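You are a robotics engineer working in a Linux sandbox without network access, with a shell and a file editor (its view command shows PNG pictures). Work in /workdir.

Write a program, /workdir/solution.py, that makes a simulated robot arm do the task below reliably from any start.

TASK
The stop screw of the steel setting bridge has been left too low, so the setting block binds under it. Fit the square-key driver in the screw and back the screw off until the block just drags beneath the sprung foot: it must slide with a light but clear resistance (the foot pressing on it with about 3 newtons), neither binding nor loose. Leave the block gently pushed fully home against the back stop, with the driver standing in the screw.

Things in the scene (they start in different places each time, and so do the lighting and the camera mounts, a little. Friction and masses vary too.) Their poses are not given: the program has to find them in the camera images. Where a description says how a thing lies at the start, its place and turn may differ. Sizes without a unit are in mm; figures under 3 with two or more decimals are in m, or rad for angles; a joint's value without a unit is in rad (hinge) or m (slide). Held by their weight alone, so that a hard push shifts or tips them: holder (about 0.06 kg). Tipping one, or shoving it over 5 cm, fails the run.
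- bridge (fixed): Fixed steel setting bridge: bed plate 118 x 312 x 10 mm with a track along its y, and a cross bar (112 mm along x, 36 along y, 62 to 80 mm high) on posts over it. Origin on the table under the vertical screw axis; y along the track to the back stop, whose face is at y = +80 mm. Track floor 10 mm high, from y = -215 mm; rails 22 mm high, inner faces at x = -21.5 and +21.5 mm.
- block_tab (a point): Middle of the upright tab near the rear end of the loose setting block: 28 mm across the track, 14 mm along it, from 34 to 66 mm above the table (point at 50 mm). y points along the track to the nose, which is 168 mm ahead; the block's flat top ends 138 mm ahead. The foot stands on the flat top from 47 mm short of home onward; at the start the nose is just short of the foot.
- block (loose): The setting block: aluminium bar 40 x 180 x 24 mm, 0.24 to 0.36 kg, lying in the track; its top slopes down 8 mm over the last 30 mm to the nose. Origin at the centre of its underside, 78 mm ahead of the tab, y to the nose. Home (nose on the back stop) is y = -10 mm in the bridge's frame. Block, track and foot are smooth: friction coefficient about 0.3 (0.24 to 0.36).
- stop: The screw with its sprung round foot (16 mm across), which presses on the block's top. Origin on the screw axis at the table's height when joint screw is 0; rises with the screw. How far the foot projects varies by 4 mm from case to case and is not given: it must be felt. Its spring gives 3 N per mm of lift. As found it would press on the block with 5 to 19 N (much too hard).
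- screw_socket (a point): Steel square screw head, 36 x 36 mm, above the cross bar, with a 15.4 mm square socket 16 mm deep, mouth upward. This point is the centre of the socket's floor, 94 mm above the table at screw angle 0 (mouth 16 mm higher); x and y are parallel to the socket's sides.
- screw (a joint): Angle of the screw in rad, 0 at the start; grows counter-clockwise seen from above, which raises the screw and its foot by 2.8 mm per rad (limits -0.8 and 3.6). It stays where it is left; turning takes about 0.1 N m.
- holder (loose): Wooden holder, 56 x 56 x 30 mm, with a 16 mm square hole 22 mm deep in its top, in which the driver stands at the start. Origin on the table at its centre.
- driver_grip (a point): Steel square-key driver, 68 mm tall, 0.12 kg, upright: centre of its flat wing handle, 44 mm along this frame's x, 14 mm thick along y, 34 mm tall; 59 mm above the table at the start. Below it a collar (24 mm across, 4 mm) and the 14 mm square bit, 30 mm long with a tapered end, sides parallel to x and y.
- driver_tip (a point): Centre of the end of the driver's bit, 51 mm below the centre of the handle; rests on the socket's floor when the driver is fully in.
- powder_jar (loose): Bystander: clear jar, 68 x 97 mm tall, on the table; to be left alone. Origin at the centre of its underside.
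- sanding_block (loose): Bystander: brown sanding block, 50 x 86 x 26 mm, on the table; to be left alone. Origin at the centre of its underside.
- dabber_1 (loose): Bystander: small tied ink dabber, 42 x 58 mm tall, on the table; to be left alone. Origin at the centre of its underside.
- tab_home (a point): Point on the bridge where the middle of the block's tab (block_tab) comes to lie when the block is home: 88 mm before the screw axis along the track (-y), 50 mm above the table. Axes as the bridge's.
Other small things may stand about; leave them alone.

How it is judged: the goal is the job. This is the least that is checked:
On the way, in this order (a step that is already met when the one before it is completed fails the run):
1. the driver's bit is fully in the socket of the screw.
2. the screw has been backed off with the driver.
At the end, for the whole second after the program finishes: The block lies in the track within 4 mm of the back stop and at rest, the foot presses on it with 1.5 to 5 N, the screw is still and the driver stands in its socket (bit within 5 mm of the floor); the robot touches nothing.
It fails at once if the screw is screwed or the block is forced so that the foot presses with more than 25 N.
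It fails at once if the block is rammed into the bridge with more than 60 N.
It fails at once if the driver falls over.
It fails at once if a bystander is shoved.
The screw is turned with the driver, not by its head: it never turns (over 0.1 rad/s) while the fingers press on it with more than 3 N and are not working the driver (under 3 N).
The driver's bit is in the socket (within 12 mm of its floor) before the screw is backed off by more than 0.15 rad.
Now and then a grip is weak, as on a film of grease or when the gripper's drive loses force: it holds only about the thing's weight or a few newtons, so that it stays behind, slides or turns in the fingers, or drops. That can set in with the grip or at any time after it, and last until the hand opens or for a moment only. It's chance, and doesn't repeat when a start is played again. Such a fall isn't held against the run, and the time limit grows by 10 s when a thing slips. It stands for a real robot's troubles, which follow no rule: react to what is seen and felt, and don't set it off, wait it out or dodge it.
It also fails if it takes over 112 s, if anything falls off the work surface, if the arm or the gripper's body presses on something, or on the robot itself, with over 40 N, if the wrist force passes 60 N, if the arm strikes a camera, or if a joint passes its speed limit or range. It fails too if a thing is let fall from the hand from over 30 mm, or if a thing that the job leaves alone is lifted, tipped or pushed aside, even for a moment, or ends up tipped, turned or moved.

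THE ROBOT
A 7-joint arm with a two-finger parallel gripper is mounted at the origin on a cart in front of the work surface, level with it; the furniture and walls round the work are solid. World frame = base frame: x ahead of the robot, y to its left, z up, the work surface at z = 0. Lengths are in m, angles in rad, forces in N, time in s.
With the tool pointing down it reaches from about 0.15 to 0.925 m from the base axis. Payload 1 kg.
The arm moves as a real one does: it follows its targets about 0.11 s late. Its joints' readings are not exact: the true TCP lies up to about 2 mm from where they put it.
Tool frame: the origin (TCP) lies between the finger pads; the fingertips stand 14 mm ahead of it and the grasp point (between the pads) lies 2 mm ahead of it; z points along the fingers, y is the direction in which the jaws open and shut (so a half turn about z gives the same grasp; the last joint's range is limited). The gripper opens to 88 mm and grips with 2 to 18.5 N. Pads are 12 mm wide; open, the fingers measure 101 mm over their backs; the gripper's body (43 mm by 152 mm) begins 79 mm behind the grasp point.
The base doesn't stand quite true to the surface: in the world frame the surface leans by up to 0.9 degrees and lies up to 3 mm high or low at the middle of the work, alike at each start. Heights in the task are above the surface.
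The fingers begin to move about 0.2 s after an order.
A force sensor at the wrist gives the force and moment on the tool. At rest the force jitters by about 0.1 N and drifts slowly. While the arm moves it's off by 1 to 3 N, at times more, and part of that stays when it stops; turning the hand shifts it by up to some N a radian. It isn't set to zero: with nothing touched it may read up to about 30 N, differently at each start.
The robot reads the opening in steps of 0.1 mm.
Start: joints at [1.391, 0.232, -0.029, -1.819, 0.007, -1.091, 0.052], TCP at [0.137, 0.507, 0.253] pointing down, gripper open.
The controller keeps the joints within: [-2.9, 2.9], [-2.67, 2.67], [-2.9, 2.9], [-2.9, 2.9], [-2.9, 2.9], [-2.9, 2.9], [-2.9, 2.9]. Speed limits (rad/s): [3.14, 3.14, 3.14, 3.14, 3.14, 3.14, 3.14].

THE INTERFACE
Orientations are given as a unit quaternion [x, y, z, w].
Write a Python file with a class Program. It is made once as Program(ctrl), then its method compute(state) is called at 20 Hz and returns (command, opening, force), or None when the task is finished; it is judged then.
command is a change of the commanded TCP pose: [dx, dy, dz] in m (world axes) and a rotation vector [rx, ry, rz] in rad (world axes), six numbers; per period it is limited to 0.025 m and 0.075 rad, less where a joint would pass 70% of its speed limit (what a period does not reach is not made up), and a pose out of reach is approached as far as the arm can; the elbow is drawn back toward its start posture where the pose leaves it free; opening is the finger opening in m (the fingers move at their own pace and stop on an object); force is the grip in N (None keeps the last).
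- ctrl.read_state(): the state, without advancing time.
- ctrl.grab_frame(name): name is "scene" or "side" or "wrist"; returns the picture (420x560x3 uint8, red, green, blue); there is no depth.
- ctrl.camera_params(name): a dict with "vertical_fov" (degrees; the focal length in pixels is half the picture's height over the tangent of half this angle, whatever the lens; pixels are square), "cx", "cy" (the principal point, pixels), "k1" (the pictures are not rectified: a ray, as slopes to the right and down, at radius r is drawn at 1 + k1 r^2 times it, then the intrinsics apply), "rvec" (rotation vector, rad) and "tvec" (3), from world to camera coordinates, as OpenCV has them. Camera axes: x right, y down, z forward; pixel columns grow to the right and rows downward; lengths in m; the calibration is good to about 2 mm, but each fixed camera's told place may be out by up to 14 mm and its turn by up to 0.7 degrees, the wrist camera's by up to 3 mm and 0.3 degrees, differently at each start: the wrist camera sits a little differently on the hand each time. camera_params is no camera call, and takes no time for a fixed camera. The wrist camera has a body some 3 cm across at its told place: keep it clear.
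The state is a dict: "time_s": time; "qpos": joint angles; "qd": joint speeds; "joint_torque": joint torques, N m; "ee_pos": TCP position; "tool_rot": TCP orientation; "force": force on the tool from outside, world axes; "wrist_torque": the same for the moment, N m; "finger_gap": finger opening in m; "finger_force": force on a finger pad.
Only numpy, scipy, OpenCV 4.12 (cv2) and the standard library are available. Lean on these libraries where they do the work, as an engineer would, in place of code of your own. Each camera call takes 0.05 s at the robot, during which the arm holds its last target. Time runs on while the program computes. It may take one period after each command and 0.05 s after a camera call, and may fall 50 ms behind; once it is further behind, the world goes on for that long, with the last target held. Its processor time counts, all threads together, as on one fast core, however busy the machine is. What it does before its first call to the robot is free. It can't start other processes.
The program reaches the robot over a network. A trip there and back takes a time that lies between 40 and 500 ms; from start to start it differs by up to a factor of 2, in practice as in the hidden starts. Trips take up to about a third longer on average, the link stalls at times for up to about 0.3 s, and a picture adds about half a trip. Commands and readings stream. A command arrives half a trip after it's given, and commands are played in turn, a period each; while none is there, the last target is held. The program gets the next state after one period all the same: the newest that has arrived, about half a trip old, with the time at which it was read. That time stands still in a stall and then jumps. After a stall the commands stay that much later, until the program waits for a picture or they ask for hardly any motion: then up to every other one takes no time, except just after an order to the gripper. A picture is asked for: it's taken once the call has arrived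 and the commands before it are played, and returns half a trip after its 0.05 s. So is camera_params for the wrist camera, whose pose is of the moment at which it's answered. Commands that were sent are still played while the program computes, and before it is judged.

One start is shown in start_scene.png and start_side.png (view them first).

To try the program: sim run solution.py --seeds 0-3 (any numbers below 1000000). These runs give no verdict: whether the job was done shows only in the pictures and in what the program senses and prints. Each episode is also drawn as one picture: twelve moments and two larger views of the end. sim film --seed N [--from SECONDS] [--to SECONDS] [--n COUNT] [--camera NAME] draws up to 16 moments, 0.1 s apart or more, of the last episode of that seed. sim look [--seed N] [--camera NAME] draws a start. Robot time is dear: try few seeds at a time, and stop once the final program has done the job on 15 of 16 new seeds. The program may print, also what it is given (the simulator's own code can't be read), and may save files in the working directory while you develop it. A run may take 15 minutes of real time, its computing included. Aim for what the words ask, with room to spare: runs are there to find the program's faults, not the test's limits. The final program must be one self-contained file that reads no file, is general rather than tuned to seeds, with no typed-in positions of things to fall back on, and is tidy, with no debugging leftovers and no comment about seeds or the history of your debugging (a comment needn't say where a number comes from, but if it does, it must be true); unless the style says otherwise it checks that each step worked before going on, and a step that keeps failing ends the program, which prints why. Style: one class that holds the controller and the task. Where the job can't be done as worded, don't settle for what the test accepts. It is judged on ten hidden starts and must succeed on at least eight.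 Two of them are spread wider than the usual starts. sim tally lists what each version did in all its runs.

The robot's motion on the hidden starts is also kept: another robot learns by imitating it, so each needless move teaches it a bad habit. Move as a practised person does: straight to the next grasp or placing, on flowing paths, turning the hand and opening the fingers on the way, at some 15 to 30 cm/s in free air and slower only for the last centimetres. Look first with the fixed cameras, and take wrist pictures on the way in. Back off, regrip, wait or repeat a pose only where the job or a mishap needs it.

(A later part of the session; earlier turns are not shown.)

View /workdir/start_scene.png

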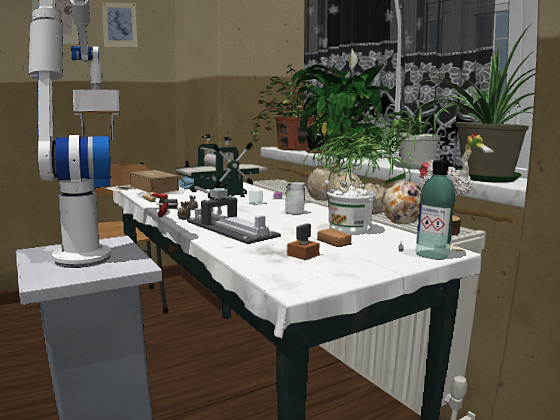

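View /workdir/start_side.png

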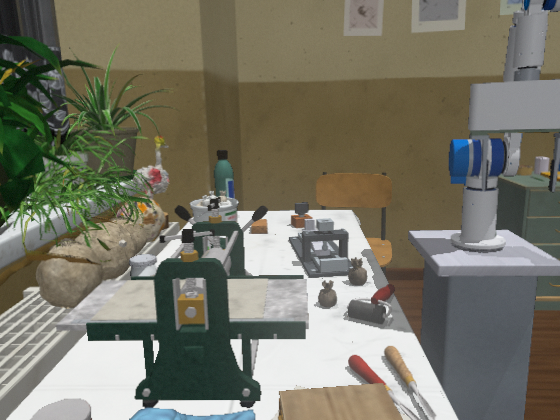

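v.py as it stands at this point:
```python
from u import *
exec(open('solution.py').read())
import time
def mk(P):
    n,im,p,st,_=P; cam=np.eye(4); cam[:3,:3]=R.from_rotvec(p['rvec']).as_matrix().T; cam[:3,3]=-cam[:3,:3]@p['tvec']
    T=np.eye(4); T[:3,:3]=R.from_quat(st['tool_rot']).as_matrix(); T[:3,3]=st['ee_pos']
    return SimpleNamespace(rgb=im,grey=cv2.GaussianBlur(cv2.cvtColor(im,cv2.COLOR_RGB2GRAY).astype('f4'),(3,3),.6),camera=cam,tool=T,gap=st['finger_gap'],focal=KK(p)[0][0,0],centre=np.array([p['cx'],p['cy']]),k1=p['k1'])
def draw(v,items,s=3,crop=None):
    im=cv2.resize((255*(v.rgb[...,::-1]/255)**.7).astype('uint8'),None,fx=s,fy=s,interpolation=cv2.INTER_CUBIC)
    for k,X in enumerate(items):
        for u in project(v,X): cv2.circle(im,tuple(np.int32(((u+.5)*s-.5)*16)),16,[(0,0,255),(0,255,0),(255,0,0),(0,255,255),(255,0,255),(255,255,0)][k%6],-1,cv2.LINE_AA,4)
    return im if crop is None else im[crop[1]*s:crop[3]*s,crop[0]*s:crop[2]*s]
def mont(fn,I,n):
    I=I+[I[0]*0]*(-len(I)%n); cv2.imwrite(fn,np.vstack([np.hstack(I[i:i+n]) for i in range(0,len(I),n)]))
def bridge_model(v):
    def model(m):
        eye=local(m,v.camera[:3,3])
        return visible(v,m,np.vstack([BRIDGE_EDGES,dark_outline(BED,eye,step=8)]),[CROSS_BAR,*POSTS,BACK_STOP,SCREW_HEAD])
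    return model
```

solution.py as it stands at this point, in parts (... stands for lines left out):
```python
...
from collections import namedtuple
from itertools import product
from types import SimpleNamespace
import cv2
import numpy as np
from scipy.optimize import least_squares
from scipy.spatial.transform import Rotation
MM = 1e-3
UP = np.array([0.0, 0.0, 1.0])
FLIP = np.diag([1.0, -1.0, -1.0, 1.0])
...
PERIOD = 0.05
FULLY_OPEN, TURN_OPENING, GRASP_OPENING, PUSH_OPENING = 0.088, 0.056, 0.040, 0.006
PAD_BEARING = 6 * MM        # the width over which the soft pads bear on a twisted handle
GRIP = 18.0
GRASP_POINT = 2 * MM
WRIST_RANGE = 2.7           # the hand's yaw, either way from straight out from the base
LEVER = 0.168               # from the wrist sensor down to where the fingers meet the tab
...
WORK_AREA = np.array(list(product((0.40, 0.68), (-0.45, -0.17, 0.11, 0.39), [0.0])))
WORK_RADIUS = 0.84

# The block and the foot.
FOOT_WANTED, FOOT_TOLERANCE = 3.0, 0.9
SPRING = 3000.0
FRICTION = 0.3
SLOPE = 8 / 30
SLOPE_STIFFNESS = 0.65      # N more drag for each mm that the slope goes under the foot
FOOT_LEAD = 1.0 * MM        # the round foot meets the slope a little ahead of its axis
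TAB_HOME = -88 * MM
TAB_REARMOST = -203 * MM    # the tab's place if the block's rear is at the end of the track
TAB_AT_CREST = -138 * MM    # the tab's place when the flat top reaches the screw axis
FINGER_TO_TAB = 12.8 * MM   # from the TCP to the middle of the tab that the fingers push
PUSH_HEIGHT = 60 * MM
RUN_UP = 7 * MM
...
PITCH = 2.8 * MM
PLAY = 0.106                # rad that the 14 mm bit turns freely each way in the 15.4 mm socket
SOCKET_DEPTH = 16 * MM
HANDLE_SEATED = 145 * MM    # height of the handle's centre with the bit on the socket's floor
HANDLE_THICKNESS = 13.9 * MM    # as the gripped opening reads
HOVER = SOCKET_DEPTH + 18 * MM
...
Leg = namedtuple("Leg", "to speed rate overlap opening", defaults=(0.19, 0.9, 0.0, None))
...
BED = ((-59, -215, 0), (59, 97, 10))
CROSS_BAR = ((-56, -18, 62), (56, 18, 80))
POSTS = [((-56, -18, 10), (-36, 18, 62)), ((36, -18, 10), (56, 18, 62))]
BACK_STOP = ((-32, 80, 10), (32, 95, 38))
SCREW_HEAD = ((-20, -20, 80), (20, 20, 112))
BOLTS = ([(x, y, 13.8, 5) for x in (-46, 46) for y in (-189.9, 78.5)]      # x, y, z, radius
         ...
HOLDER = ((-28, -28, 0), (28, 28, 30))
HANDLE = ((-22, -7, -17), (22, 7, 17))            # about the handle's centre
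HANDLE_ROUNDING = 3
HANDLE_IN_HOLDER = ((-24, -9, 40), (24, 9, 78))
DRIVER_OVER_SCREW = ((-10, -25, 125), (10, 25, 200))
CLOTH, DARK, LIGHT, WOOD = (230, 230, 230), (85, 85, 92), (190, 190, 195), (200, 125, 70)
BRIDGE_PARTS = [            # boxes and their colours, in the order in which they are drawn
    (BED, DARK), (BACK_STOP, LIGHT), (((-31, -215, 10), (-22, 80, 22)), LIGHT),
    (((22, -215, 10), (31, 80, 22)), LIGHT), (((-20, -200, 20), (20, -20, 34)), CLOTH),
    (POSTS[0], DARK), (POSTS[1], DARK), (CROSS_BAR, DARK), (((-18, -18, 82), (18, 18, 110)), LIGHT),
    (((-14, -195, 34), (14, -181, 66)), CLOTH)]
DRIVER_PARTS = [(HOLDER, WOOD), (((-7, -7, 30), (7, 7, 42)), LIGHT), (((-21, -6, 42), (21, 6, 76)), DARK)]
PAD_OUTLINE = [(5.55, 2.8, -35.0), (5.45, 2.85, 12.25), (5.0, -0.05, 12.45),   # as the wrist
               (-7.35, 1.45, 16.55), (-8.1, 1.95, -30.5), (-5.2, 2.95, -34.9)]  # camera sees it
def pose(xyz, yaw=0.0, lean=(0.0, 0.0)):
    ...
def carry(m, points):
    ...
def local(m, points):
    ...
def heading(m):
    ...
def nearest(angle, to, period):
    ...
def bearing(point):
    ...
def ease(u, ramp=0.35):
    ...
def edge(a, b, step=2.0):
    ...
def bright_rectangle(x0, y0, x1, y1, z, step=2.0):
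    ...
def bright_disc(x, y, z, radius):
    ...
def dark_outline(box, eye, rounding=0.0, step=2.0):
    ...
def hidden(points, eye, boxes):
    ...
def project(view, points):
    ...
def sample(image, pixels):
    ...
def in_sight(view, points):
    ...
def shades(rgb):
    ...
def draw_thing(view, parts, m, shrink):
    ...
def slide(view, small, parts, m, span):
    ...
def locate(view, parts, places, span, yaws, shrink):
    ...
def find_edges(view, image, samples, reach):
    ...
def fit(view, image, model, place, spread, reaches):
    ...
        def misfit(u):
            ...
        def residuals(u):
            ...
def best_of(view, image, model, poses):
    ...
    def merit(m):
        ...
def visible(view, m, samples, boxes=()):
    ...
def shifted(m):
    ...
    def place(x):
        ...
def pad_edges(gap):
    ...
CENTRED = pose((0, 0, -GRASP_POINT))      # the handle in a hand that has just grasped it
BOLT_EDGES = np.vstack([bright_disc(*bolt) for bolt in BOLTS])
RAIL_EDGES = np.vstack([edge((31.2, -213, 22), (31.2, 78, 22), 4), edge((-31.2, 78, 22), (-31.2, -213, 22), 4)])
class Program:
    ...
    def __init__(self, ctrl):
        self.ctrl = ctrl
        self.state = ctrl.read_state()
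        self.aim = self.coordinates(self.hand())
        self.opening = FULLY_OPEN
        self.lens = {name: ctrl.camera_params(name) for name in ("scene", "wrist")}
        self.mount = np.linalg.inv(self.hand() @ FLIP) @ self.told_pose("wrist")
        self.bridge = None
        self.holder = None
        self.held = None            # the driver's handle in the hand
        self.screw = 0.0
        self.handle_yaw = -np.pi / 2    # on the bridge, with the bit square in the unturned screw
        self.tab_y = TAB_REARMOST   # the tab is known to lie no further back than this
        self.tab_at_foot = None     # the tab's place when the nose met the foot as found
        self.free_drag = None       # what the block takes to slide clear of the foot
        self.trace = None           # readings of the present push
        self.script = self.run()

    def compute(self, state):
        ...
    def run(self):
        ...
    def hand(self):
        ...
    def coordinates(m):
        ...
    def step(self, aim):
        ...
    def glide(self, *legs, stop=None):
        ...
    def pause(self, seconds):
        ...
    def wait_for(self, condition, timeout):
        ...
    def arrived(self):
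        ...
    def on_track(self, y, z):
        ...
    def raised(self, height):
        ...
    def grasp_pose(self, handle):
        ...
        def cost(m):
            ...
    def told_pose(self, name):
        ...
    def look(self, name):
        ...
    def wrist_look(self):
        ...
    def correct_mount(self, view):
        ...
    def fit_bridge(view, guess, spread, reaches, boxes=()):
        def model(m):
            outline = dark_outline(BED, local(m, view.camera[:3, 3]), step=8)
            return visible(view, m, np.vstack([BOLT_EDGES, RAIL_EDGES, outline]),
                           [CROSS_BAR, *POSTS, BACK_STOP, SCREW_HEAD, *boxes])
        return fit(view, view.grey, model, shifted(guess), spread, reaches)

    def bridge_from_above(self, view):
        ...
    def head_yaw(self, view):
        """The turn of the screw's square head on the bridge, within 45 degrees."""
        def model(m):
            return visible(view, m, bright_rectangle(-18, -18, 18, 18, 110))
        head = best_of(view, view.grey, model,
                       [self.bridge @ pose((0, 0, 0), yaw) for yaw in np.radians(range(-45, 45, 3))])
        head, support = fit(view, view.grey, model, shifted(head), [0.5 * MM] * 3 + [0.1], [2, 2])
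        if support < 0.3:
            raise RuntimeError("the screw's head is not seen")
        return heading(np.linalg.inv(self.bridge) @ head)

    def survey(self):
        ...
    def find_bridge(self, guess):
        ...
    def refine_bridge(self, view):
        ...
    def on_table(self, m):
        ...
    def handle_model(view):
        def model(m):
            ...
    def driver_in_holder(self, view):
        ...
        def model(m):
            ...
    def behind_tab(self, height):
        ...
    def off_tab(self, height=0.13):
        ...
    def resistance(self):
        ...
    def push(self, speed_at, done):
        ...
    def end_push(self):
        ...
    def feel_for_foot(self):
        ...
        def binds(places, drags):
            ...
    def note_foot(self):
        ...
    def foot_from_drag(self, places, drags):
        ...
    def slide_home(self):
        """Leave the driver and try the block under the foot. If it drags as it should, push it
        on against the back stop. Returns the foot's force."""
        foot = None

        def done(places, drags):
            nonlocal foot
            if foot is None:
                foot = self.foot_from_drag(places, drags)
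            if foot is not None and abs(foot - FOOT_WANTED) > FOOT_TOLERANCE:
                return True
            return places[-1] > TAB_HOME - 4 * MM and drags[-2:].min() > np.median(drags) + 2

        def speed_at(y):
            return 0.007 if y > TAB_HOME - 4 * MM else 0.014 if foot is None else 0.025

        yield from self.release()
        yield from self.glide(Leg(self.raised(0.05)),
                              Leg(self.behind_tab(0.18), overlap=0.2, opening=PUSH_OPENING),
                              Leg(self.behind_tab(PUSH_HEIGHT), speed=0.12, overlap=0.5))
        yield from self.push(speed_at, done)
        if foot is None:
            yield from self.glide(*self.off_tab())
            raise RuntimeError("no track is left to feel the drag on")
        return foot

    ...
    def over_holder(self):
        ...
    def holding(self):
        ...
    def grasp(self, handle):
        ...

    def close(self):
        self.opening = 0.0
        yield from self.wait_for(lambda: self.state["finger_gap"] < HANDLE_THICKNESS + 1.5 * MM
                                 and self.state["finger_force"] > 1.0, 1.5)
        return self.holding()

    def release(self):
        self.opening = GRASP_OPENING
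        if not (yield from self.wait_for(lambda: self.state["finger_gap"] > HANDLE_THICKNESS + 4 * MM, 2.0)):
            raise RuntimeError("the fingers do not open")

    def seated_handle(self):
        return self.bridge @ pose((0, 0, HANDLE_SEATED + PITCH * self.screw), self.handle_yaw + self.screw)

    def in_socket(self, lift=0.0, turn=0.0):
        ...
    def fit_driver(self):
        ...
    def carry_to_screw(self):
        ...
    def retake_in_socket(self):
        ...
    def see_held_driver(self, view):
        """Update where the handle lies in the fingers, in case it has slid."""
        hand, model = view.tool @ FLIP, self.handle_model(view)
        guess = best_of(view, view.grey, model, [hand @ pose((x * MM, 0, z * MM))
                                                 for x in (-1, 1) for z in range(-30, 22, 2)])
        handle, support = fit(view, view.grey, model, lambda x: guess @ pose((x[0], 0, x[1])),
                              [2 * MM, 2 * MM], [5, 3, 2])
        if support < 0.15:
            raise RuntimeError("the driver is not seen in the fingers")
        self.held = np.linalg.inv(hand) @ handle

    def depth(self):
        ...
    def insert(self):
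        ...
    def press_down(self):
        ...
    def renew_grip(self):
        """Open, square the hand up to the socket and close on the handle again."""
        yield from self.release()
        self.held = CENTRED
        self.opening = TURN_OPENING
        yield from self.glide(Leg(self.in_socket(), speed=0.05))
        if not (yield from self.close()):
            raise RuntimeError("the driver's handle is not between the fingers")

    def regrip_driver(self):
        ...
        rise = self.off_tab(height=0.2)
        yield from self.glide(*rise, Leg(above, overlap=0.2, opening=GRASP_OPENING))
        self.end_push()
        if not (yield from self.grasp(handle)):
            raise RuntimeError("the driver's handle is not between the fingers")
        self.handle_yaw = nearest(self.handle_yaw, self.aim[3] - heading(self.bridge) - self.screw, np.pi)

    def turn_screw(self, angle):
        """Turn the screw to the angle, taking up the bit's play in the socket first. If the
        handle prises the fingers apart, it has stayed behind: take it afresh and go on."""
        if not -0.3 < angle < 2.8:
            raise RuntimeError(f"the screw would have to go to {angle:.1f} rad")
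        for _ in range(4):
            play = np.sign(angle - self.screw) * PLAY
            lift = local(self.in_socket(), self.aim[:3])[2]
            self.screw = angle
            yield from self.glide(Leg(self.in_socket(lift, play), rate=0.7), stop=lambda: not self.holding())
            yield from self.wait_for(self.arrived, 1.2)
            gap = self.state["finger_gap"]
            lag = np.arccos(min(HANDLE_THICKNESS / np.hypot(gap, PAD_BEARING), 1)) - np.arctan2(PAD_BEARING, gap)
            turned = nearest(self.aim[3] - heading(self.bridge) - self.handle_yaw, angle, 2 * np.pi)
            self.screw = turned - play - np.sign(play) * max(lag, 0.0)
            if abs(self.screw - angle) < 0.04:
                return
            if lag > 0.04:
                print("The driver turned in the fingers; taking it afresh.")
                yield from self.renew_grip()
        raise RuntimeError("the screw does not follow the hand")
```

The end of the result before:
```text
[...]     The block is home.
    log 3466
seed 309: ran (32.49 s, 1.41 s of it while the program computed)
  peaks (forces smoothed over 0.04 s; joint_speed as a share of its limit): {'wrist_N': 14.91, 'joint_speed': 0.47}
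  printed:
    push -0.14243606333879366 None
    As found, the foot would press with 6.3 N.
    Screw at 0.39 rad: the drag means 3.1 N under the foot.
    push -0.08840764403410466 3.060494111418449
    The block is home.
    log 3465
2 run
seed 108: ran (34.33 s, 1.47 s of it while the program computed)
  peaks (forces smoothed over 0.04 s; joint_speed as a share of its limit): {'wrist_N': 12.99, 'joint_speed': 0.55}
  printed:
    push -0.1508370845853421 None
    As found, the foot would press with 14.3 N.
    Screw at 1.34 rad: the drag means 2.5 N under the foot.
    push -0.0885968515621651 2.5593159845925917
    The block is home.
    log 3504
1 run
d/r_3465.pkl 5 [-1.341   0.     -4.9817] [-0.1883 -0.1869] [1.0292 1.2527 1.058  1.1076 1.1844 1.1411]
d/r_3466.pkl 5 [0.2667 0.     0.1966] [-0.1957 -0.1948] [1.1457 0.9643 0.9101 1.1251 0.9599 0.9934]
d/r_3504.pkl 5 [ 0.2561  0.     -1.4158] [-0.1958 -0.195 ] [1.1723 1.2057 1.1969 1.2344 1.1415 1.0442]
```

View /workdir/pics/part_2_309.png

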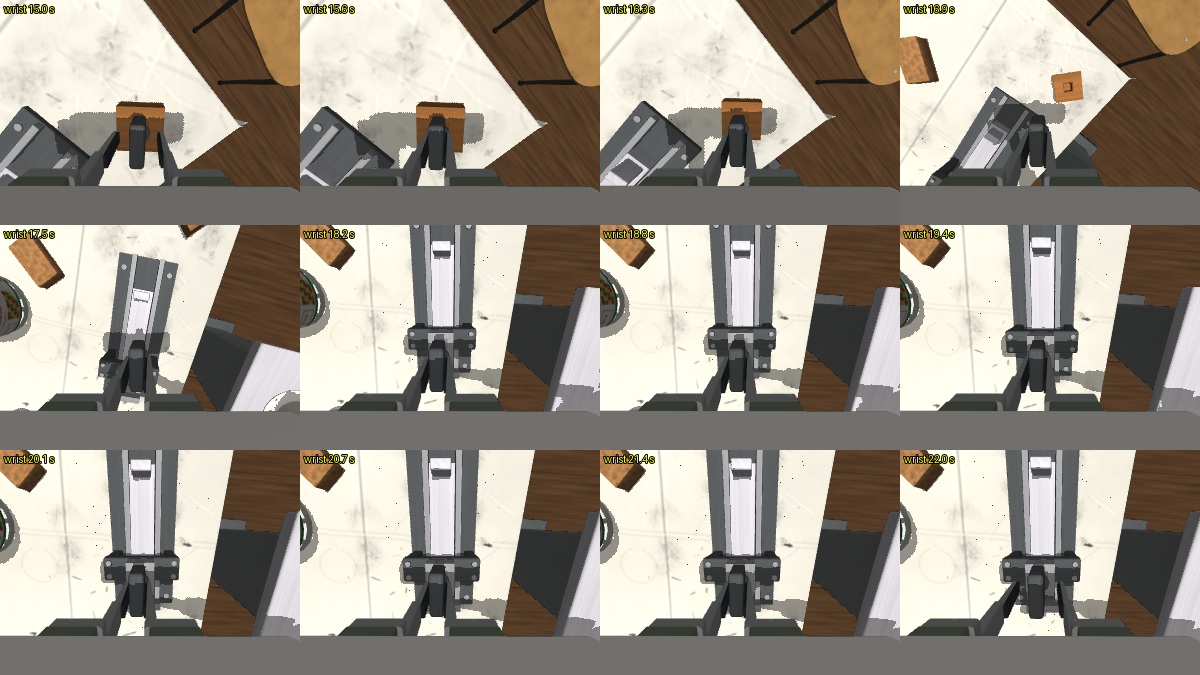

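```bash
cd /workdir; cat > t14.py <<'E'
from v import *
out=[]
for f in sorted(glob.glob('d/r_*')+glob.glob('old/r_*')):
    L,V,T,b=pickle.load(open(f,'rb'))
    K=[l for l in L if 'turn_screw' in l['tag']]
    if not K: continue
    v=[w for w in V if abs(w.gap-.014)<.001][0]; p=Program.__new__(Program); p.see_held_driver(v); tz=145-local(b,K[0]['ee_pos'])[2]*1000
    out.append((p.held[0,3]*1000,p.held[2,3]*1000,tz))
    if '3465' in f:
        print(out[-1]); m=v.tool@FLIP@p.held; cv2.imwrite('m0.png',draw(v,[carry(m,Program.handle_model(v)(m)[:,0])],6,(190,190,330,370)))
print(np.array(out).T.round(1))
E
python t14.py
```

View /workdir/m0.png

```text
(np.float64(-1.3409987933570289), np.float64(-4.981720178283355), np.float64(-2.82444736186892))
[[-1.3  0.3  0.3 -0.  -1.6 -0.9 -0.7 -0.1  0.6 -0.3 -0.1  0.8  0.1  0.8 -0.3  0.5 -0.3 -0.3 -0.  -0.  -0.7 -0.3  1.1 -0.4  0.4  0.3  0.3 -1.3 -1.2
  -0.3  0.2]
 [-5.   0.2 -1.4 -0.7 -1.3 -1.4 -3.9 -0.6  0.9 -2.2 -2.7  0.4 -0.7 -1.4 -0.1 -0.4  0.3 -1.9 -0.8 -0.2 -1.1 -1.8 -0.4 -0.7 -0.9 -0.5 -1.4 -0.3 -1.6
  -1.9 -0.4]
 [-2.8 -0.4 -1.8 -2.4 -2.  -2.6 -3.6 -0.6 -1.2 -2.7 -3.1 -1.3 -1.7 -2.2 -1.9 -1.7 -1.5 -1.5 -1.7  0.4 -1.3 -1.7 -1.7 -2.4 -2.1 -2.4 -2.  -1.8 -2.3
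  -2.5 -1.4]]
```

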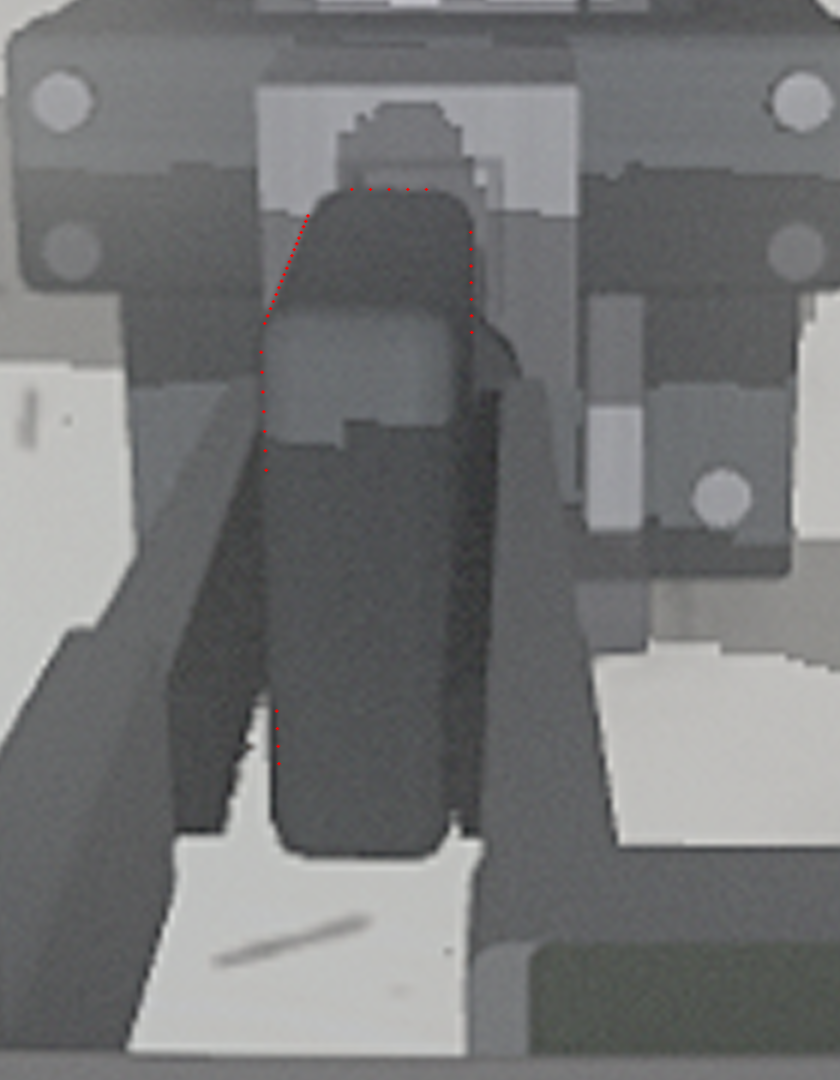

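```bash
cd /workdir; python - <<'E'
s=open('solution.py').read()
s=s.replace('''        hand, model = view.tool @ FLIP, self.handle_model(view)
        guess''','''        def model(m):
            return dark_outline(HANDLE, local(m, view.camera[:3, 3]), HANDLE_ROUNDING, 1.0)
        hand = view.tool @ FLIP
        guess''')
open('solution.py','w').write(s)
E
sed -i 's/    out.append((p.held\[0,3\]\*1000,p.held\[2,3\]\*1000,tz))/    out.append((p.held[0,3]*1000,p.held[2,3]*1000,tz,p.held[2,3]*1000-tz,SU[-1]))/; s/^out=\[\]/out=[];SU=[]\nimport v as VV\n_f=VV.fit\ndef ff(*a):\n    r=_f(*a); SU.append(r[1]); return r\nVV.fit=ff/' t14.py; python t14.py
```

```text
(np.float64(-1.2202359023239517), np.float64(-2.8911323752615905), np.float64(-2.82444736186892), np.float64(-0.06668501339267063), np.float64(0.3310810810810811))
[[-1.2  0.1  0.3 -0.1 -1.5 -0.9 -0.5 -0.2  0.4 -0.3 -0.1  0.9  0.1  0.8 -0.6  0.4 -0.4 -0.2 -0.2 -0.1 -0.7 -0.2  1.1 -0.4  0.5  0.3  0.3 -1.3 -1.2
  -0.2  0.2]
 [-2.9 -0.8 -1.4 -1.1 -1.6 -1.9 -3.  -1.   0.  -1.8 -2.8 -0.8 -0.9 -1.2 -1.4 -0.7 -0.6 -1.9 -1.5 -0.5 -0.9 -1.3 -0.7 -1.1 -0.9 -1.2 -1.4 -1.  -1.4
  -1.8 -0.7]
 [-2.8 -0.4 -1.8 -2.4 -2.  -2.6 -3.6 -0.6 -1.2 -2.7 -3.1 -1.3 -1.7 -2.2 -1.9 -1.7 -1.5 -1.5 -1.7  0.4 -1.3 -1.7 -1.7 -2.4 -2.1 -2.4 -2.  -1.8 -2.3
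  -2.5 -1.4]
 [-0.1 -0.4  0.3  1.2  0.3  0.7  0.6 -0.4  1.3  0.8  0.3  0.5  0.8  1.   0.5  1.   0.8 -0.4  0.2 -0.9  0.4  0.4  0.9  1.2  1.2  1.2  0.6  0.8  0.9
   0.7  0.7]
 [ 0.3  0.5  0.5  0.6  0.5  0.5  0.6  0.6  0.5  0.5  0.6  0.5  0.5  0.5  0.5  0.5  0.6  0.6  0.5  0.5  0.5  0.5  0.6  0.6  0.5  0.6  0.5  0.6  0.5
   0.6  0.5]]
```

```bash
cd /workdir; cat >> inj.txt <<'E'
_Z=Program
class Program(_Z):
    def grasp(s,h):
        if MODE=='low' and s.t0 is None: s.t0=1; h=h@pose((0,0,.012))
        return (yield from super().grasp(h))
    def compute(s,st):
        r=super().compute(st)
        if r and MODE=='dropmid':
            if 'carry_to' in s.L[-1]['tag'] and s.t0 is None: s.t0=len(s.L)
            if s.t0 and s.t0+22<len(s.L)<s.t0+28: r=(r[0],.02,r[2])
        return r
E
i=30; for m in low weakturn dropmid; do (cat solution.py tail.txt; echo "MODE='$m'"; cat inj.txt) > inj_$m.py; echo == $m; sim run inj_$m.py --seeds $i | grep -v drawn; i=$((i+1)); done
```

```text
== low
seed 30: ran (43.08 s, 1.42 s of it while the program computed)
  peaks (forces smoothed over 0.04 s; joint_speed as a share of its limit): {'wrist_N': 12.7, 'joint_speed': 0.53}
  printed:
    push -0.14980187049501034 None
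    The driver slid in the fingers; taking it afresh.
    As found, the foot would press with 12.5 N.
    Screw at 1.13 rad: the drag means 4.0 N under the foot.
    push -0.1218498510836257 4.036097017937268
    Screw at 1.25 rad: the drag means 2.5 N under the foot.
    push -0.08703064914615025 2.4051923415826626
    The block is home.
    log 3606
1 run
== weakturn
seed 31: ran (27.42 s, 1.33 s of it while the program computed)
  peaks (forces smoothed over 0.04 s; joint_speed as a share of its limit): {'wrist_N': 15.12, 'joint_speed': 0.58}
  printed:
    push -0.14571985374245391 None
    As found, the foot would press with 9.8 N.
    The driver turned in the fingers; taking it afresh.
    Stopped: the driver's handle is not between the fingers
    log 3629
1 run
== dropmid
seed 32: ran (21.27 s, 1.6 s of it while the program computed)
  peaks (forces smoothed over 0.04 s; joint_speed as a share of its limit): {'wrist_N': 4.0, 'joint_speed': 0.52}
  printed:
    push -0.14334131858310872 None
    The driver slipped from the fingers.
    Stopped: the driver is not standing in its holder; it may have fallen
    log 3655
1 run
```

```bash
cd /workdir; python - <<'E'
from v import *
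for f in ('d/r_3629.pkl','d/r_3606.pkl'):
  L,V,T,b=pickle.load(open(f,'rb')); print(f)
  for l in [l for l in L if 'turn_screw' in l['tag'] or 'renew' in l['tag']][::3][:46]:
    print(round(l['time_s'],2),l['tag'][-28:],round(l['aim'][3]-heading(b)+np.pi/2,2),round(heading(np.pad(R.from_quat(l['tool_rot']).as_matrix(),(0,1)))-heading(b)+np.pi/2,2),round(l['finger_gap']*1000,1),round(l['finger_force'],1),(local(b,l['ee_pos'])*1000).round(1))
E
sim film --seed 31 --from 21 --to 27.4 --n 12 --camera wrist
```

```text
d/r_3629.pkl
21.66 turn_screw/turn_screw/glide 0.0 0.0 13.9 18.0 [  0.8   0.1 147.4]
21.81 turn_screw/turn_screw/glide 0.03 0.0 13.9 18.0 [  0.9   0.1 147.4]
21.96 turn_screw/turn_screw/glide 0.14 0.0 13.9 18.0 [  0.8   0.1 147.5]
22.11 turn_screw/turn_screw/glide 0.29 0.01 13.9 18.0 [  0.8   0.1 147.5]
22.25 turn_screw/turn_screw/glide 0.45 0.07 13.9 18.0 [  0.6   0.4 147.4]
22.42 turn_screw/turn_screw/glide 0.62 0.21 13.9 18.0 [  0.1   0.7 147.6]
22.54 turn_screw/turn_screw/glide 0.77 0.34 13.9 18.0 [  0.    0.6 148. ]
22.68 turn_screw/turn_screw/glide 0.88 0.49 13.9 18.0 [ -0.    0.5 148.4]
22.86 turn_screw/turn_screw/glide 0.92 0.68 16.0 2.4 [  0.6  -0.8 147.7]
23.0 rn_screw/turn_screw/wait_for 0.92 0.81 17.8 3.1 [  0.8  -1.4 147.7]
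23.16 rn_screw/turn_screw/wait_for 0.92 0.89 18.5 3.4 [  0.9  -1.7 147.8]
23.31 /turn_screw/renew_grip/glide 0.91 0.92 18.6 3.1 [  0.6  -1.3 147.9]
23.46 /turn_screw/renew_grip/glide 0.81 0.92 18.6 3.3 [  0.   -1.2 147.9]
23.61 /turn_screw/renew_grip/glide 0.65 0.92 13.9 18.0 [ -0.3   0.  148.5]
23.77 /turn_screw/renew_grip/glide 0.49 0.87 20.2 0.0 [ -0.8   0.4 149.4]
23.89 /turn_screw/renew_grip/glide 0.37 0.76 41.7 0.0 [ -0.7   0.5 149.8]
24.02 /turn_screw/renew_grip/glide 0.35 0.62 55.1 0.0 [ -0.8   0.5 149.5]
24.22 ew/renew_grip/close/wait_for 0.35 0.43 55.9 0.0 [ -0.9   0.6 149.1]
24.37 ew/renew_grip/close/wait_for 0.35 0.36 55.9 0.0 [ -0.9   0.6 148.9]
24.5 ew/renew_grip/close/wait_for 0.35 0.35 55.9 0.0 [ -0.6   0.7 148.6]
24.66 ew/renew_grip/close/wait_for 0.35 0.35 43.1 0.0 [ -0.3   0.7 148.3]
24.81 ew/renew_grip/close/wait_for 0.35 0.35 16.6 16.0 [ -0.1   0.1 148.1]
24.95 ew/renew_grip/close/wait_for 0.35 0.35 16.5 15.6 [ -0.   -0.  148.1]
25.12 ew/renew_grip/close/wait_for 0.35 0.35 16.5 15.6 [  0.1   0.  148.1]
25.26 ew/renew_grip/close/wait_for 0.35 0.35 16.5 15.6 [  0.1   0.  148.1]
25.41 ew/renew_grip/close/wait_for 0.35 0.35 16.5 15.6 [  0.2   0.  148.1]
25.56 ew/renew_grip/close/wait_for 0.35 0.35 16.5 15.6 [  0.2   0.  148. ]
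d/r_3606.pkl
20.34 /renew_grip/release/wait_for -0.0 -0.0 13.9 18.0 [  0.4  -0.1 159.1]
20.51 /renew_grip/release/wait_for -0.0 -0.0 13.9 18.0 [  0.5  -0.1 159.1]
20.65 /renew_grip/release/wait_for -0.0 -0.0 13.9 18.0 [  0.4  -0.1 159.2]
20.79 /renew_grip/release/wait_for -0.0 -0.0 15.2 0.0 [  0.4  -0.1 158.9]
20.95 iver/insert/renew_grip/glide -0.0 -0.0 36.9 0.0 [  0.3  -0.3 158.5]
21.1 iver/insert/renew_grip/glide -0.0 -0.0 39.8 0.0 [  0.2  -0.2 158.5]
21.23 rt/renew_grip/close/wait_for -0.0 -0.0 39.9 0.0 [  0.2  -0.1 158.2]
21.41 rt/renew_grip/close/wait_for -0.0 -0.0 50.0 0.0 [  0.1   0.  150. ]
21.54 rt/renew_grip/close/wait_for -0.0 -0.0 55.7 0.0 [ -0.3   0.  146.6]
21.71 rt/renew_grip/close/wait_for -0.0 -0.0 45.7 0.0 [ -0.2   0.  146.7]
21.86 rt/renew_grip/close/wait_for -0.0 -0.0 18.9 0.0 [ -0.2   0.1 146.7]
22.01 turn_screw/turn_screw/glide -0.0 -0.0 13.9 18.0 [ -0.1   0.1 146.7]
22.15 turn_screw/turn_screw/glide 0.02 -0.0 13.9 18.0 [ -0.2   0.1 146.7]
22.29 turn_screw/turn_screw/glide 0.08 -0.0 13.9 18.0 [ -0.2   0.1 146.7]
22.46 turn_screw/turn_screw/glide 0.21 0.01 13.9 18.0 [ -0.2   0.1 146.7]
22.61 turn_screw/turn_screw/glide 0.37 0.06 13.9 18.0 [ -0.1   0.2 146.7]
22.76 turn_screw/turn_screw/glide 0.53 0.16 13.9 18.0 [ -0.3   0.5 146.8]
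22.89 turn_screw/turn_screw/glide 0.69 0.29 13.9 18.0 [ -0.3   0.5 147.1]
23.06 turn_screw/turn_screw/glide 0.85 0.47 13.9 18.0 [ -0.3   0.5 147.6]
23.2 turn_screw/turn_screw/glide 1.01 0.62 13.9 18.0 [ -0.4   0.4 148. ]
23.35 turn_screw/turn_screw/glide 1.14 0.78 13.9 18.0 [ -0.4   0.4 148.5]
23.51 turn_screw/turn_screw/glide 1.21 0.95 13.9 18.0 [ -0.4   0.4 148.9]
23.62 turn_screw/turn_screw/glide 1.24 1.06 13.9 18.0 [ -0.3   0.4 149.2]
23.79 rn_screw/turn_screw/wait_for 1.24 1.18 13.9 18.0 [ -0.3   0.4 149.6]
23.94 rn_screw/turn_screw/wait_for 1.24 1.23 13.9 18.0 [ -0.3   0.4 149.7]
33.06 turn_screw/turn_screw/glide 1.17 1.13 13.9 17.8 [ -0.3   0.1 150. ]
33.2 turn_screw/turn_screw/glide 1.27 1.13 13.9 17.8 [ -0.2   0.1 150. ]
33.34 turn_screw/turn_screw/glide 1.35 1.14 13.9 17.8 [ -0.2   0.  150. ]
33.5 rn_screw/turn_screw/wait_for 1.36 1.23 13.9 17.7 [ -0.1   0.2 150. ]
33.65 rn_screw/turn_screw/wait_for 1.36 1.32 13.9 17.7 [  0.1   0.2 150.2]
picture: /workdir/pics/part_3_31.png
```

```bash
cd /workdir; python - <<'E'
s=open('solution.py').read()
s=s[:s.index("    def turn_screw(")]+'''    def handle_turn(self, state, sense):
        """How far the handle has been turned, by the hand's yaw less the twist in the fingers
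        that their opening betrays."""
        gap = state["finger_gap"]
        twist = np.arccos(min(HANDLE_THICKNESS / np.hypot(gap, PAD_BEARING), 1)) - np.arctan2(PAD_BEARING, gap)
        yaw = heading(Rotation.from_quat(state["tool_rot"]).as_matrix())
        turned = nearest(yaw - heading(self.bridge) - self.handle_yaw, self.screw, 2 * np.pi)
        return turned - sense * max(twist, 0.0)

    def turn_screw(self, angle):
        """Turn the screw to the angle, taking up the bit's play in the socket first. If the
        handle prises the fingers apart, it has stayed behind: take it afresh and go on."""
        if not -0.3 < angle < 2.8:
            raise RuntimeError(f"the screw would have to go to {angle:.1f} rad")
        for _ in range(4):
            sense = np.sign(angle - self.screw)
            lift = local(self.in_socket(), self.aim[:3])[2]
            self.screw, self.trace = angle, [self.state]
            yield from self.glide(Leg(self.in_socket(lift, sense * PLAY), rate=0.7),
                                  stop=lambda: not self.holding())
            yield from self.wait_for(self.arrived, 1.2)
            behind = sense * (angle - self.handle_turn(self.state, sense)) + PLAY > 0.04
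            if behind:
                print("The driver turned in the fingers.")
                yield from self.release(TURN_OPENING)
            furthest = max(sense * self.handle_turn(state, sense) for state in self.trace)
            self.screw, self.trace = sense * (furthest - PLAY), None
            if abs(self.screw - angle) <= 0.04:
                return
            yield from self.renew_grip()
        raise RuntimeError("the screw does not follow the hand")
'''
s=s.replace('''    def release(self):
        self.opening = GRASP_OPENING
        if not (yield from self.wait_for(lambda: self.state["finger_gap"] > HANDLE_THICKNESS + 4 * MM, 2.0)):
''','''    def release(self, opening=GRASP_OPENING):
        def let_go():
            return self.state["finger_gap"] > HANDLE_THICKNESS + 4 * MM and self.state["finger_force"] < 0.5
        self.opening = opening
        if not (yield from self.wait_for(let_go, 2.0)):
''').replace('''        yield from self.release()
        self.held = CENTRED
        self.opening = TURN_OPENING
''','''        yield from self.release(TURN_OPENING)
        self.held = CENTRED
''').replace("# readings of the present push","# readings of the present push or turn").replace("FOOT_LEAD = 1.0 * MM","FOOT_LEAD = 0.7 * MM")
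open('solution.py','w').write(s)
E
(cat solution.py tail.txt; echo "MODE='weakturn'"; cat inj.txt) > inj_w.py; sim run inj_w.py --seeds 31 | grep -v drawn
(cat solution.py tail.txt; echo "MODE='weakturn'"; sed 's/if s.t0 and s.t0>0 and o>0: s.t0=-1/if s.t0 and s.t0>0 and st["finger_gap"]>.045: s.t0=-1/' inj.txt) > inj_w.py; sim run inj_w.py --seeds 22 | grep -v drawn; sim run inj_w.py --seeds 33 | grep -v drawn
```

```text
seed 31: ran (36.48 s, 1.41 s of it while the program computed)
  peaks (forces smoothed over 0.04 s; joint_speed as a share of its limit): {'wrist_N': 13.62, 'joint_speed': 0.58}
  printed:
    push -0.14533546135675873 None
    As found, the foot would press with 10.0 N.
    The driver turned in the fingers.
    Screw at 0.83 rad: the drag means 2.7 N under the foot.
    push -0.08781426053385125 2.715470544284766
    The block is home.
    log 3723
1 run
seed 22: ran (39.61 s, 1.51 s of it while the program computed)
  peaks (forces smoothed over 0.04 s; joint_speed as a share of its limit): {'wrist_N': 13.39, 'joint_speed': 0.35}
  printed:
    push -0.1446290653143833 None
    As found, the foot would press with 9.9 N.
    The driver turned in the fingers.
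    The driver turned in the fingers.
    Screw at 0.80 rad: the drag means 3.0 N under the foot.
    push -0.0876066208960567 3.0394616953825353
    The block is home.
    log 3745
1 run
seed 33: ran (34.05 s, 1.36 s of it while the program computed)
  peaks (forces smoothed over 0.04 s; joint_speed as a share of its limit): {'wrist_N': 15.7, 'joint_speed': 0.51}
  printed:
    push -0.1397506837995519 None
    As found, the foot would press with 6.4 N.
    The driver turned in the fingers.
    Screw at 0.38 rad: the drag means 2.8 N under the foot.
    push -0.0878010960585311 2.778991052485408
    The block is home.
    log 3773
1 run
```

```bash
cd /workdir; sim run solution.py --seeds 400-407 | grep -v drawn
```

```text
seed 400: ran (33.62 s, 1.4 s of it while the program computed)
  peaks (forces smoothed over 0.04 s; joint_speed as a share of its limit): {'wrist_N': 11.81, 'joint_speed': 0.34}
  printed:
    As found, the foot would press with 13.4 N.
    Screw at 1.22 rad: the drag means 3.0 N under the foot.
    The block is home.
seed 401: ran (33.23 s, 1.34 s of it while the program computed)
  peaks (forces smoothed over 0.04 s; joint_speed as a share of its limit): {'wrist_N': 14.13, 'joint_speed': 0.59}
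  printed:
    As found, the foot would press with 9.0 N.
    Screw at 0.70 rad: the drag means 2.8 N under the foot.
    The block is home.
seed 402: ran (34.89 s, 1.45 s of it while the program computed)
  peaks (forces smoothed over 0.04 s; joint_speed as a share of its limit): {'wrist_N': 11.57, 'joint_speed': 0.33}
  printed:
    As found, the foot would press with 15.7 N.
    Screw at 1.50 rad: the drag means 3.2 N under the foot.
    The block is home.
seed 403: ran (34.02 s, 1.38 s of it while the program computed)
  peaks (forces smoothed over 0.04 s; joint_speed as a share of its limit): {'wrist_N': 10.3, 'joint_speed': 0.32}
  printed:
    As found, the foot would press with 13.5 N.
    Screw at 1.24 rad: the drag means 3.4 N under the foot.
    The block is home.
seed 404: ran (34.65 s, 1.38 s of it while the program computed)
  peaks (forces smoothed over 0.04 s; joint_speed as a share of its limit): {'wrist_N': 14.18, 'joint_speed': 0.51}
  printed:
    As found, the foot would press with 14.2 N.
    Screw at 1.33 rad: the drag means 3.5 N under the foot.
    The block is home.
seed 405: ran (33.57 s, 1.35 s of it while the program computed)
  peaks (forces smoothed over 0.04 s; joint_speed as a share of its limit): {'wrist_N': 13.16, 'joint_speed': 0.38}
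  printed:
    As found, the foot would press with 9.2 N.
    Screw at 0.72 rad: the drag means 3.0 N under the foot.
    The block is home.
seed 406: ran (36.02 s, 1.31 s of it while the program computed)
  peaks (forces smoothed over 0.04 s; joint_speed as a share of its limit): {'wrist_N': 12.48, 'joint_speed': 0.57}
  printed:
    As found, the foot would press with 14.1 N.
    Screw at 1.31 rad: the drag means 3.7 N under the foot.
    The block is home.
seed 407: ran (32.4 s, 1.34 s of it while the program computed)
  peaks (forces smoothed over 0.04 s; joint_speed as a share of its limit): {'wrist_N': 12.13, 'joint_speed': 0.32}
  printed:
    As found, the foot would press with 6.3 N.
    Screw at 0.38 rad: the drag means 3.3 N under the foot.
    The block is home.
8 run
```

```bash
cd /workdir; sim run solution.py --seeds 408-415 | grep -v drawn; sim tally | tail -1; python -c "
import cv2,numpy as np,glob,os
I=[]
for s in range(400,416):
    f=max(glob.glob('pics/film_*_%d.png'%s),key=os.path.getmtime); im=cv2.imread(f); a=cv2.resize(im[675+160:675+320,600+200:600+420],None,fx=2,fy=2,interpolation=cv2.INTER_CUBIC); cv2.putText(a,str(s),(4,18),0,.6,(0,0,255),2); I.append(a)
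cv2.imwrite('m0.png',np.vstack([np.hstack(I[i:i+4]) for i in range(0,16,4)]))"; grep -nE "print\(|open\(|seed|pickle" solution.py
```

View /workdir/m0.png

```text
seed 408: ran (34.88 s, 1.38 s of it while the program computed)
  peaks (forces smoothed over 0.04 s; joint_speed as a share of its limit): {'wrist_N': 11.19, 'joint_speed': 0.32}
  printed:
    As found, the foot would press with 10.7 N.
    Screw at 0.90 rad: the drag means 3.6 N under the foot.
    The block is home.
seed 409: ran (32.26 s, 1.43 s of it while the program computed)
  peaks (forces smoothed over 0.04 s; joint_speed as a share of its limit): {'wrist_N': 12.45, 'joint_speed': 0.57}
  printed:
    As found, the foot would press with 11.4 N.
    Screw at 0.99 rad: the drag means 2.9 N under the foot.
    The block is home.
seed 410: ran (31.7 s, 1.38 s of it while the program computed)
  peaks (forces smoothed over 0.04 s; joint_speed as a share of its limit): {'wrist_N': 10.8, 'joint_speed': 0.31}
  printed:
    As found, the foot would press with 5.2 N.
    Screw at 0.25 rad: the drag means 3.8 N under the foot.
    The block is home.
seed 411: ran (33.34 s, 1.39 s of it while the program computed)
  peaks (forces smoothed over 0.04 s; joint_speed as a share of its limit): {'wrist_N': 12.42, 'joint_speed': 0.53}
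  printed:
    As found, the foot would press with 14.2 N.
    Screw at 1.32 rad: the drag means 2.5 N under the foot.
    The block is home.
seed 412: ran (37.14 s, 1.38 s of it while the program computed)
  peaks (forces smoothed over 0.04 s; joint_speed as a share of its limit): {'wrist_N': 9.96, 'joint_speed': 0.38}
  printed:
    The driver slid in the fingers; taking it afresh.
    As found, the foot would press with 10.4 N.
    Screw at 0.86 rad: the drag means 3.4 N under the foot.
    The block is home.
seed 413: ran (34.11 s, 1.35 s of it while the program computed)
  peaks (forces smoothed over 0.04 s; joint_speed as a share of its limit): {'wrist_N': 11.87, 'joint_speed': 0.32}
  printed:
    As found, the foot would press with 7.7 N.
    Screw at 0.54 rad: the drag means 3.3 N under the foot.
    The block is home.
seed 414: ran (33.17 s, 1.34 s of it while the program computed)
  peaks (forces smoothed over 0.04 s; joint_speed as a share of its limit): {'wrist_N': 9.94, 'joint_speed': 0.36}
  printed:
    As found, the foot would press with 7.9 N.
    Screw at 0.58 rad: the drag means 3.0 N under the foot.
    The block is home.
seed 415: ran (31.86 s, 1.36 s of it while the program computed)
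  peaks (forces smoothed over 0.04 s; joint_speed as a share of its limit): {'wrist_N': 12.41, 'joint_speed': 0.51}
  printed:
    As found, the foot would press with 9.8 N.
    Screw at 0.80 rad: the drag means 3.5 N under the foot.
    The block is home.
8 run
version 21, solution.py as it stands: 16 runs, on seeds 400-415; peak wrist force 14 N, highest fall 0 mm, largest shift of a thing to be left alone 1 mm
360:            print(f"Stopped: {reason}")
371:        print(f"As found, the foot would press with {foot:.1f} N.")
377:            print(f"Screw at {self.screw:.2f} rad: the drag means {foot:.1f} N under the foot.")
386:        print("The block is home.")
748:            print("The driver slipped from the fingers.")
811:                    print("The driver slid in the fingers; taking it afresh.")
883:                print("The driver turned in the fingers.")
```

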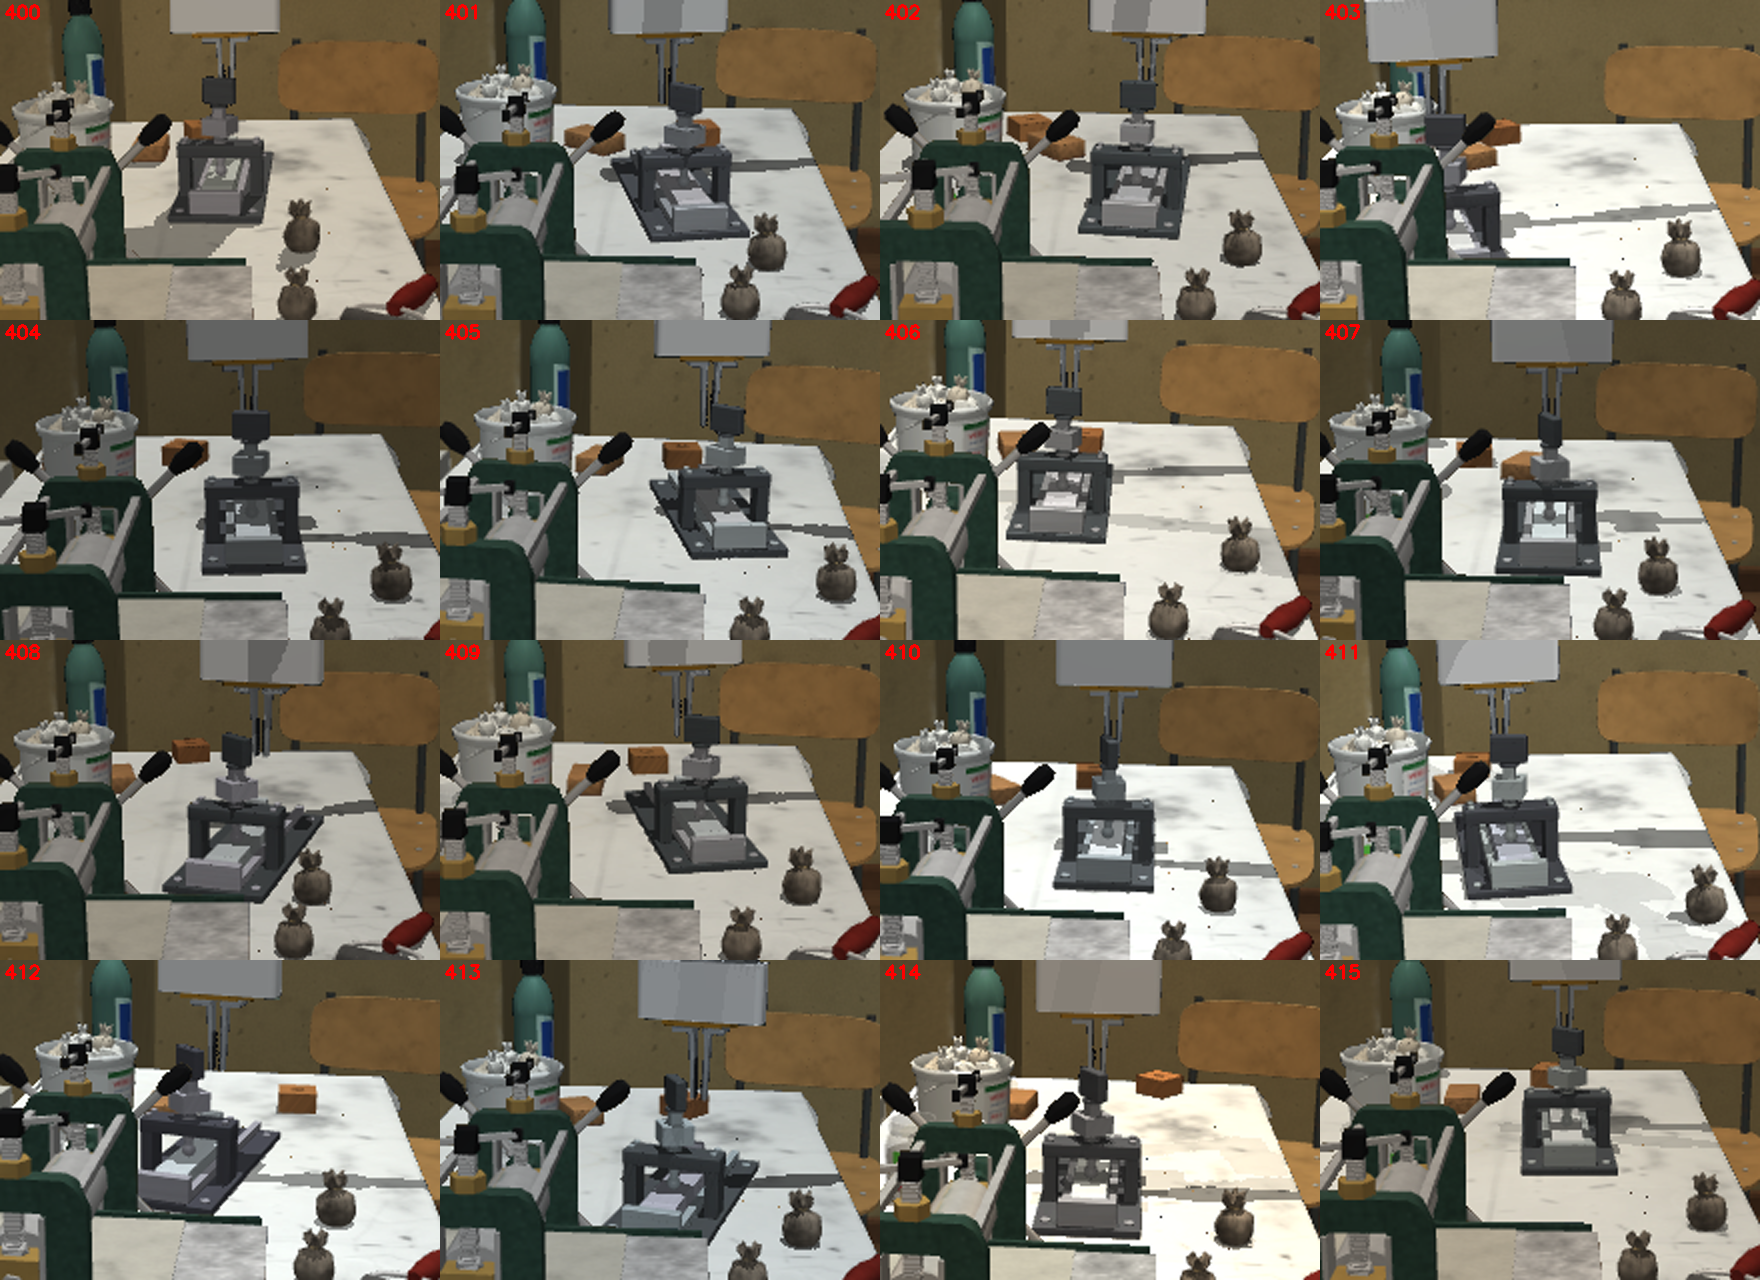

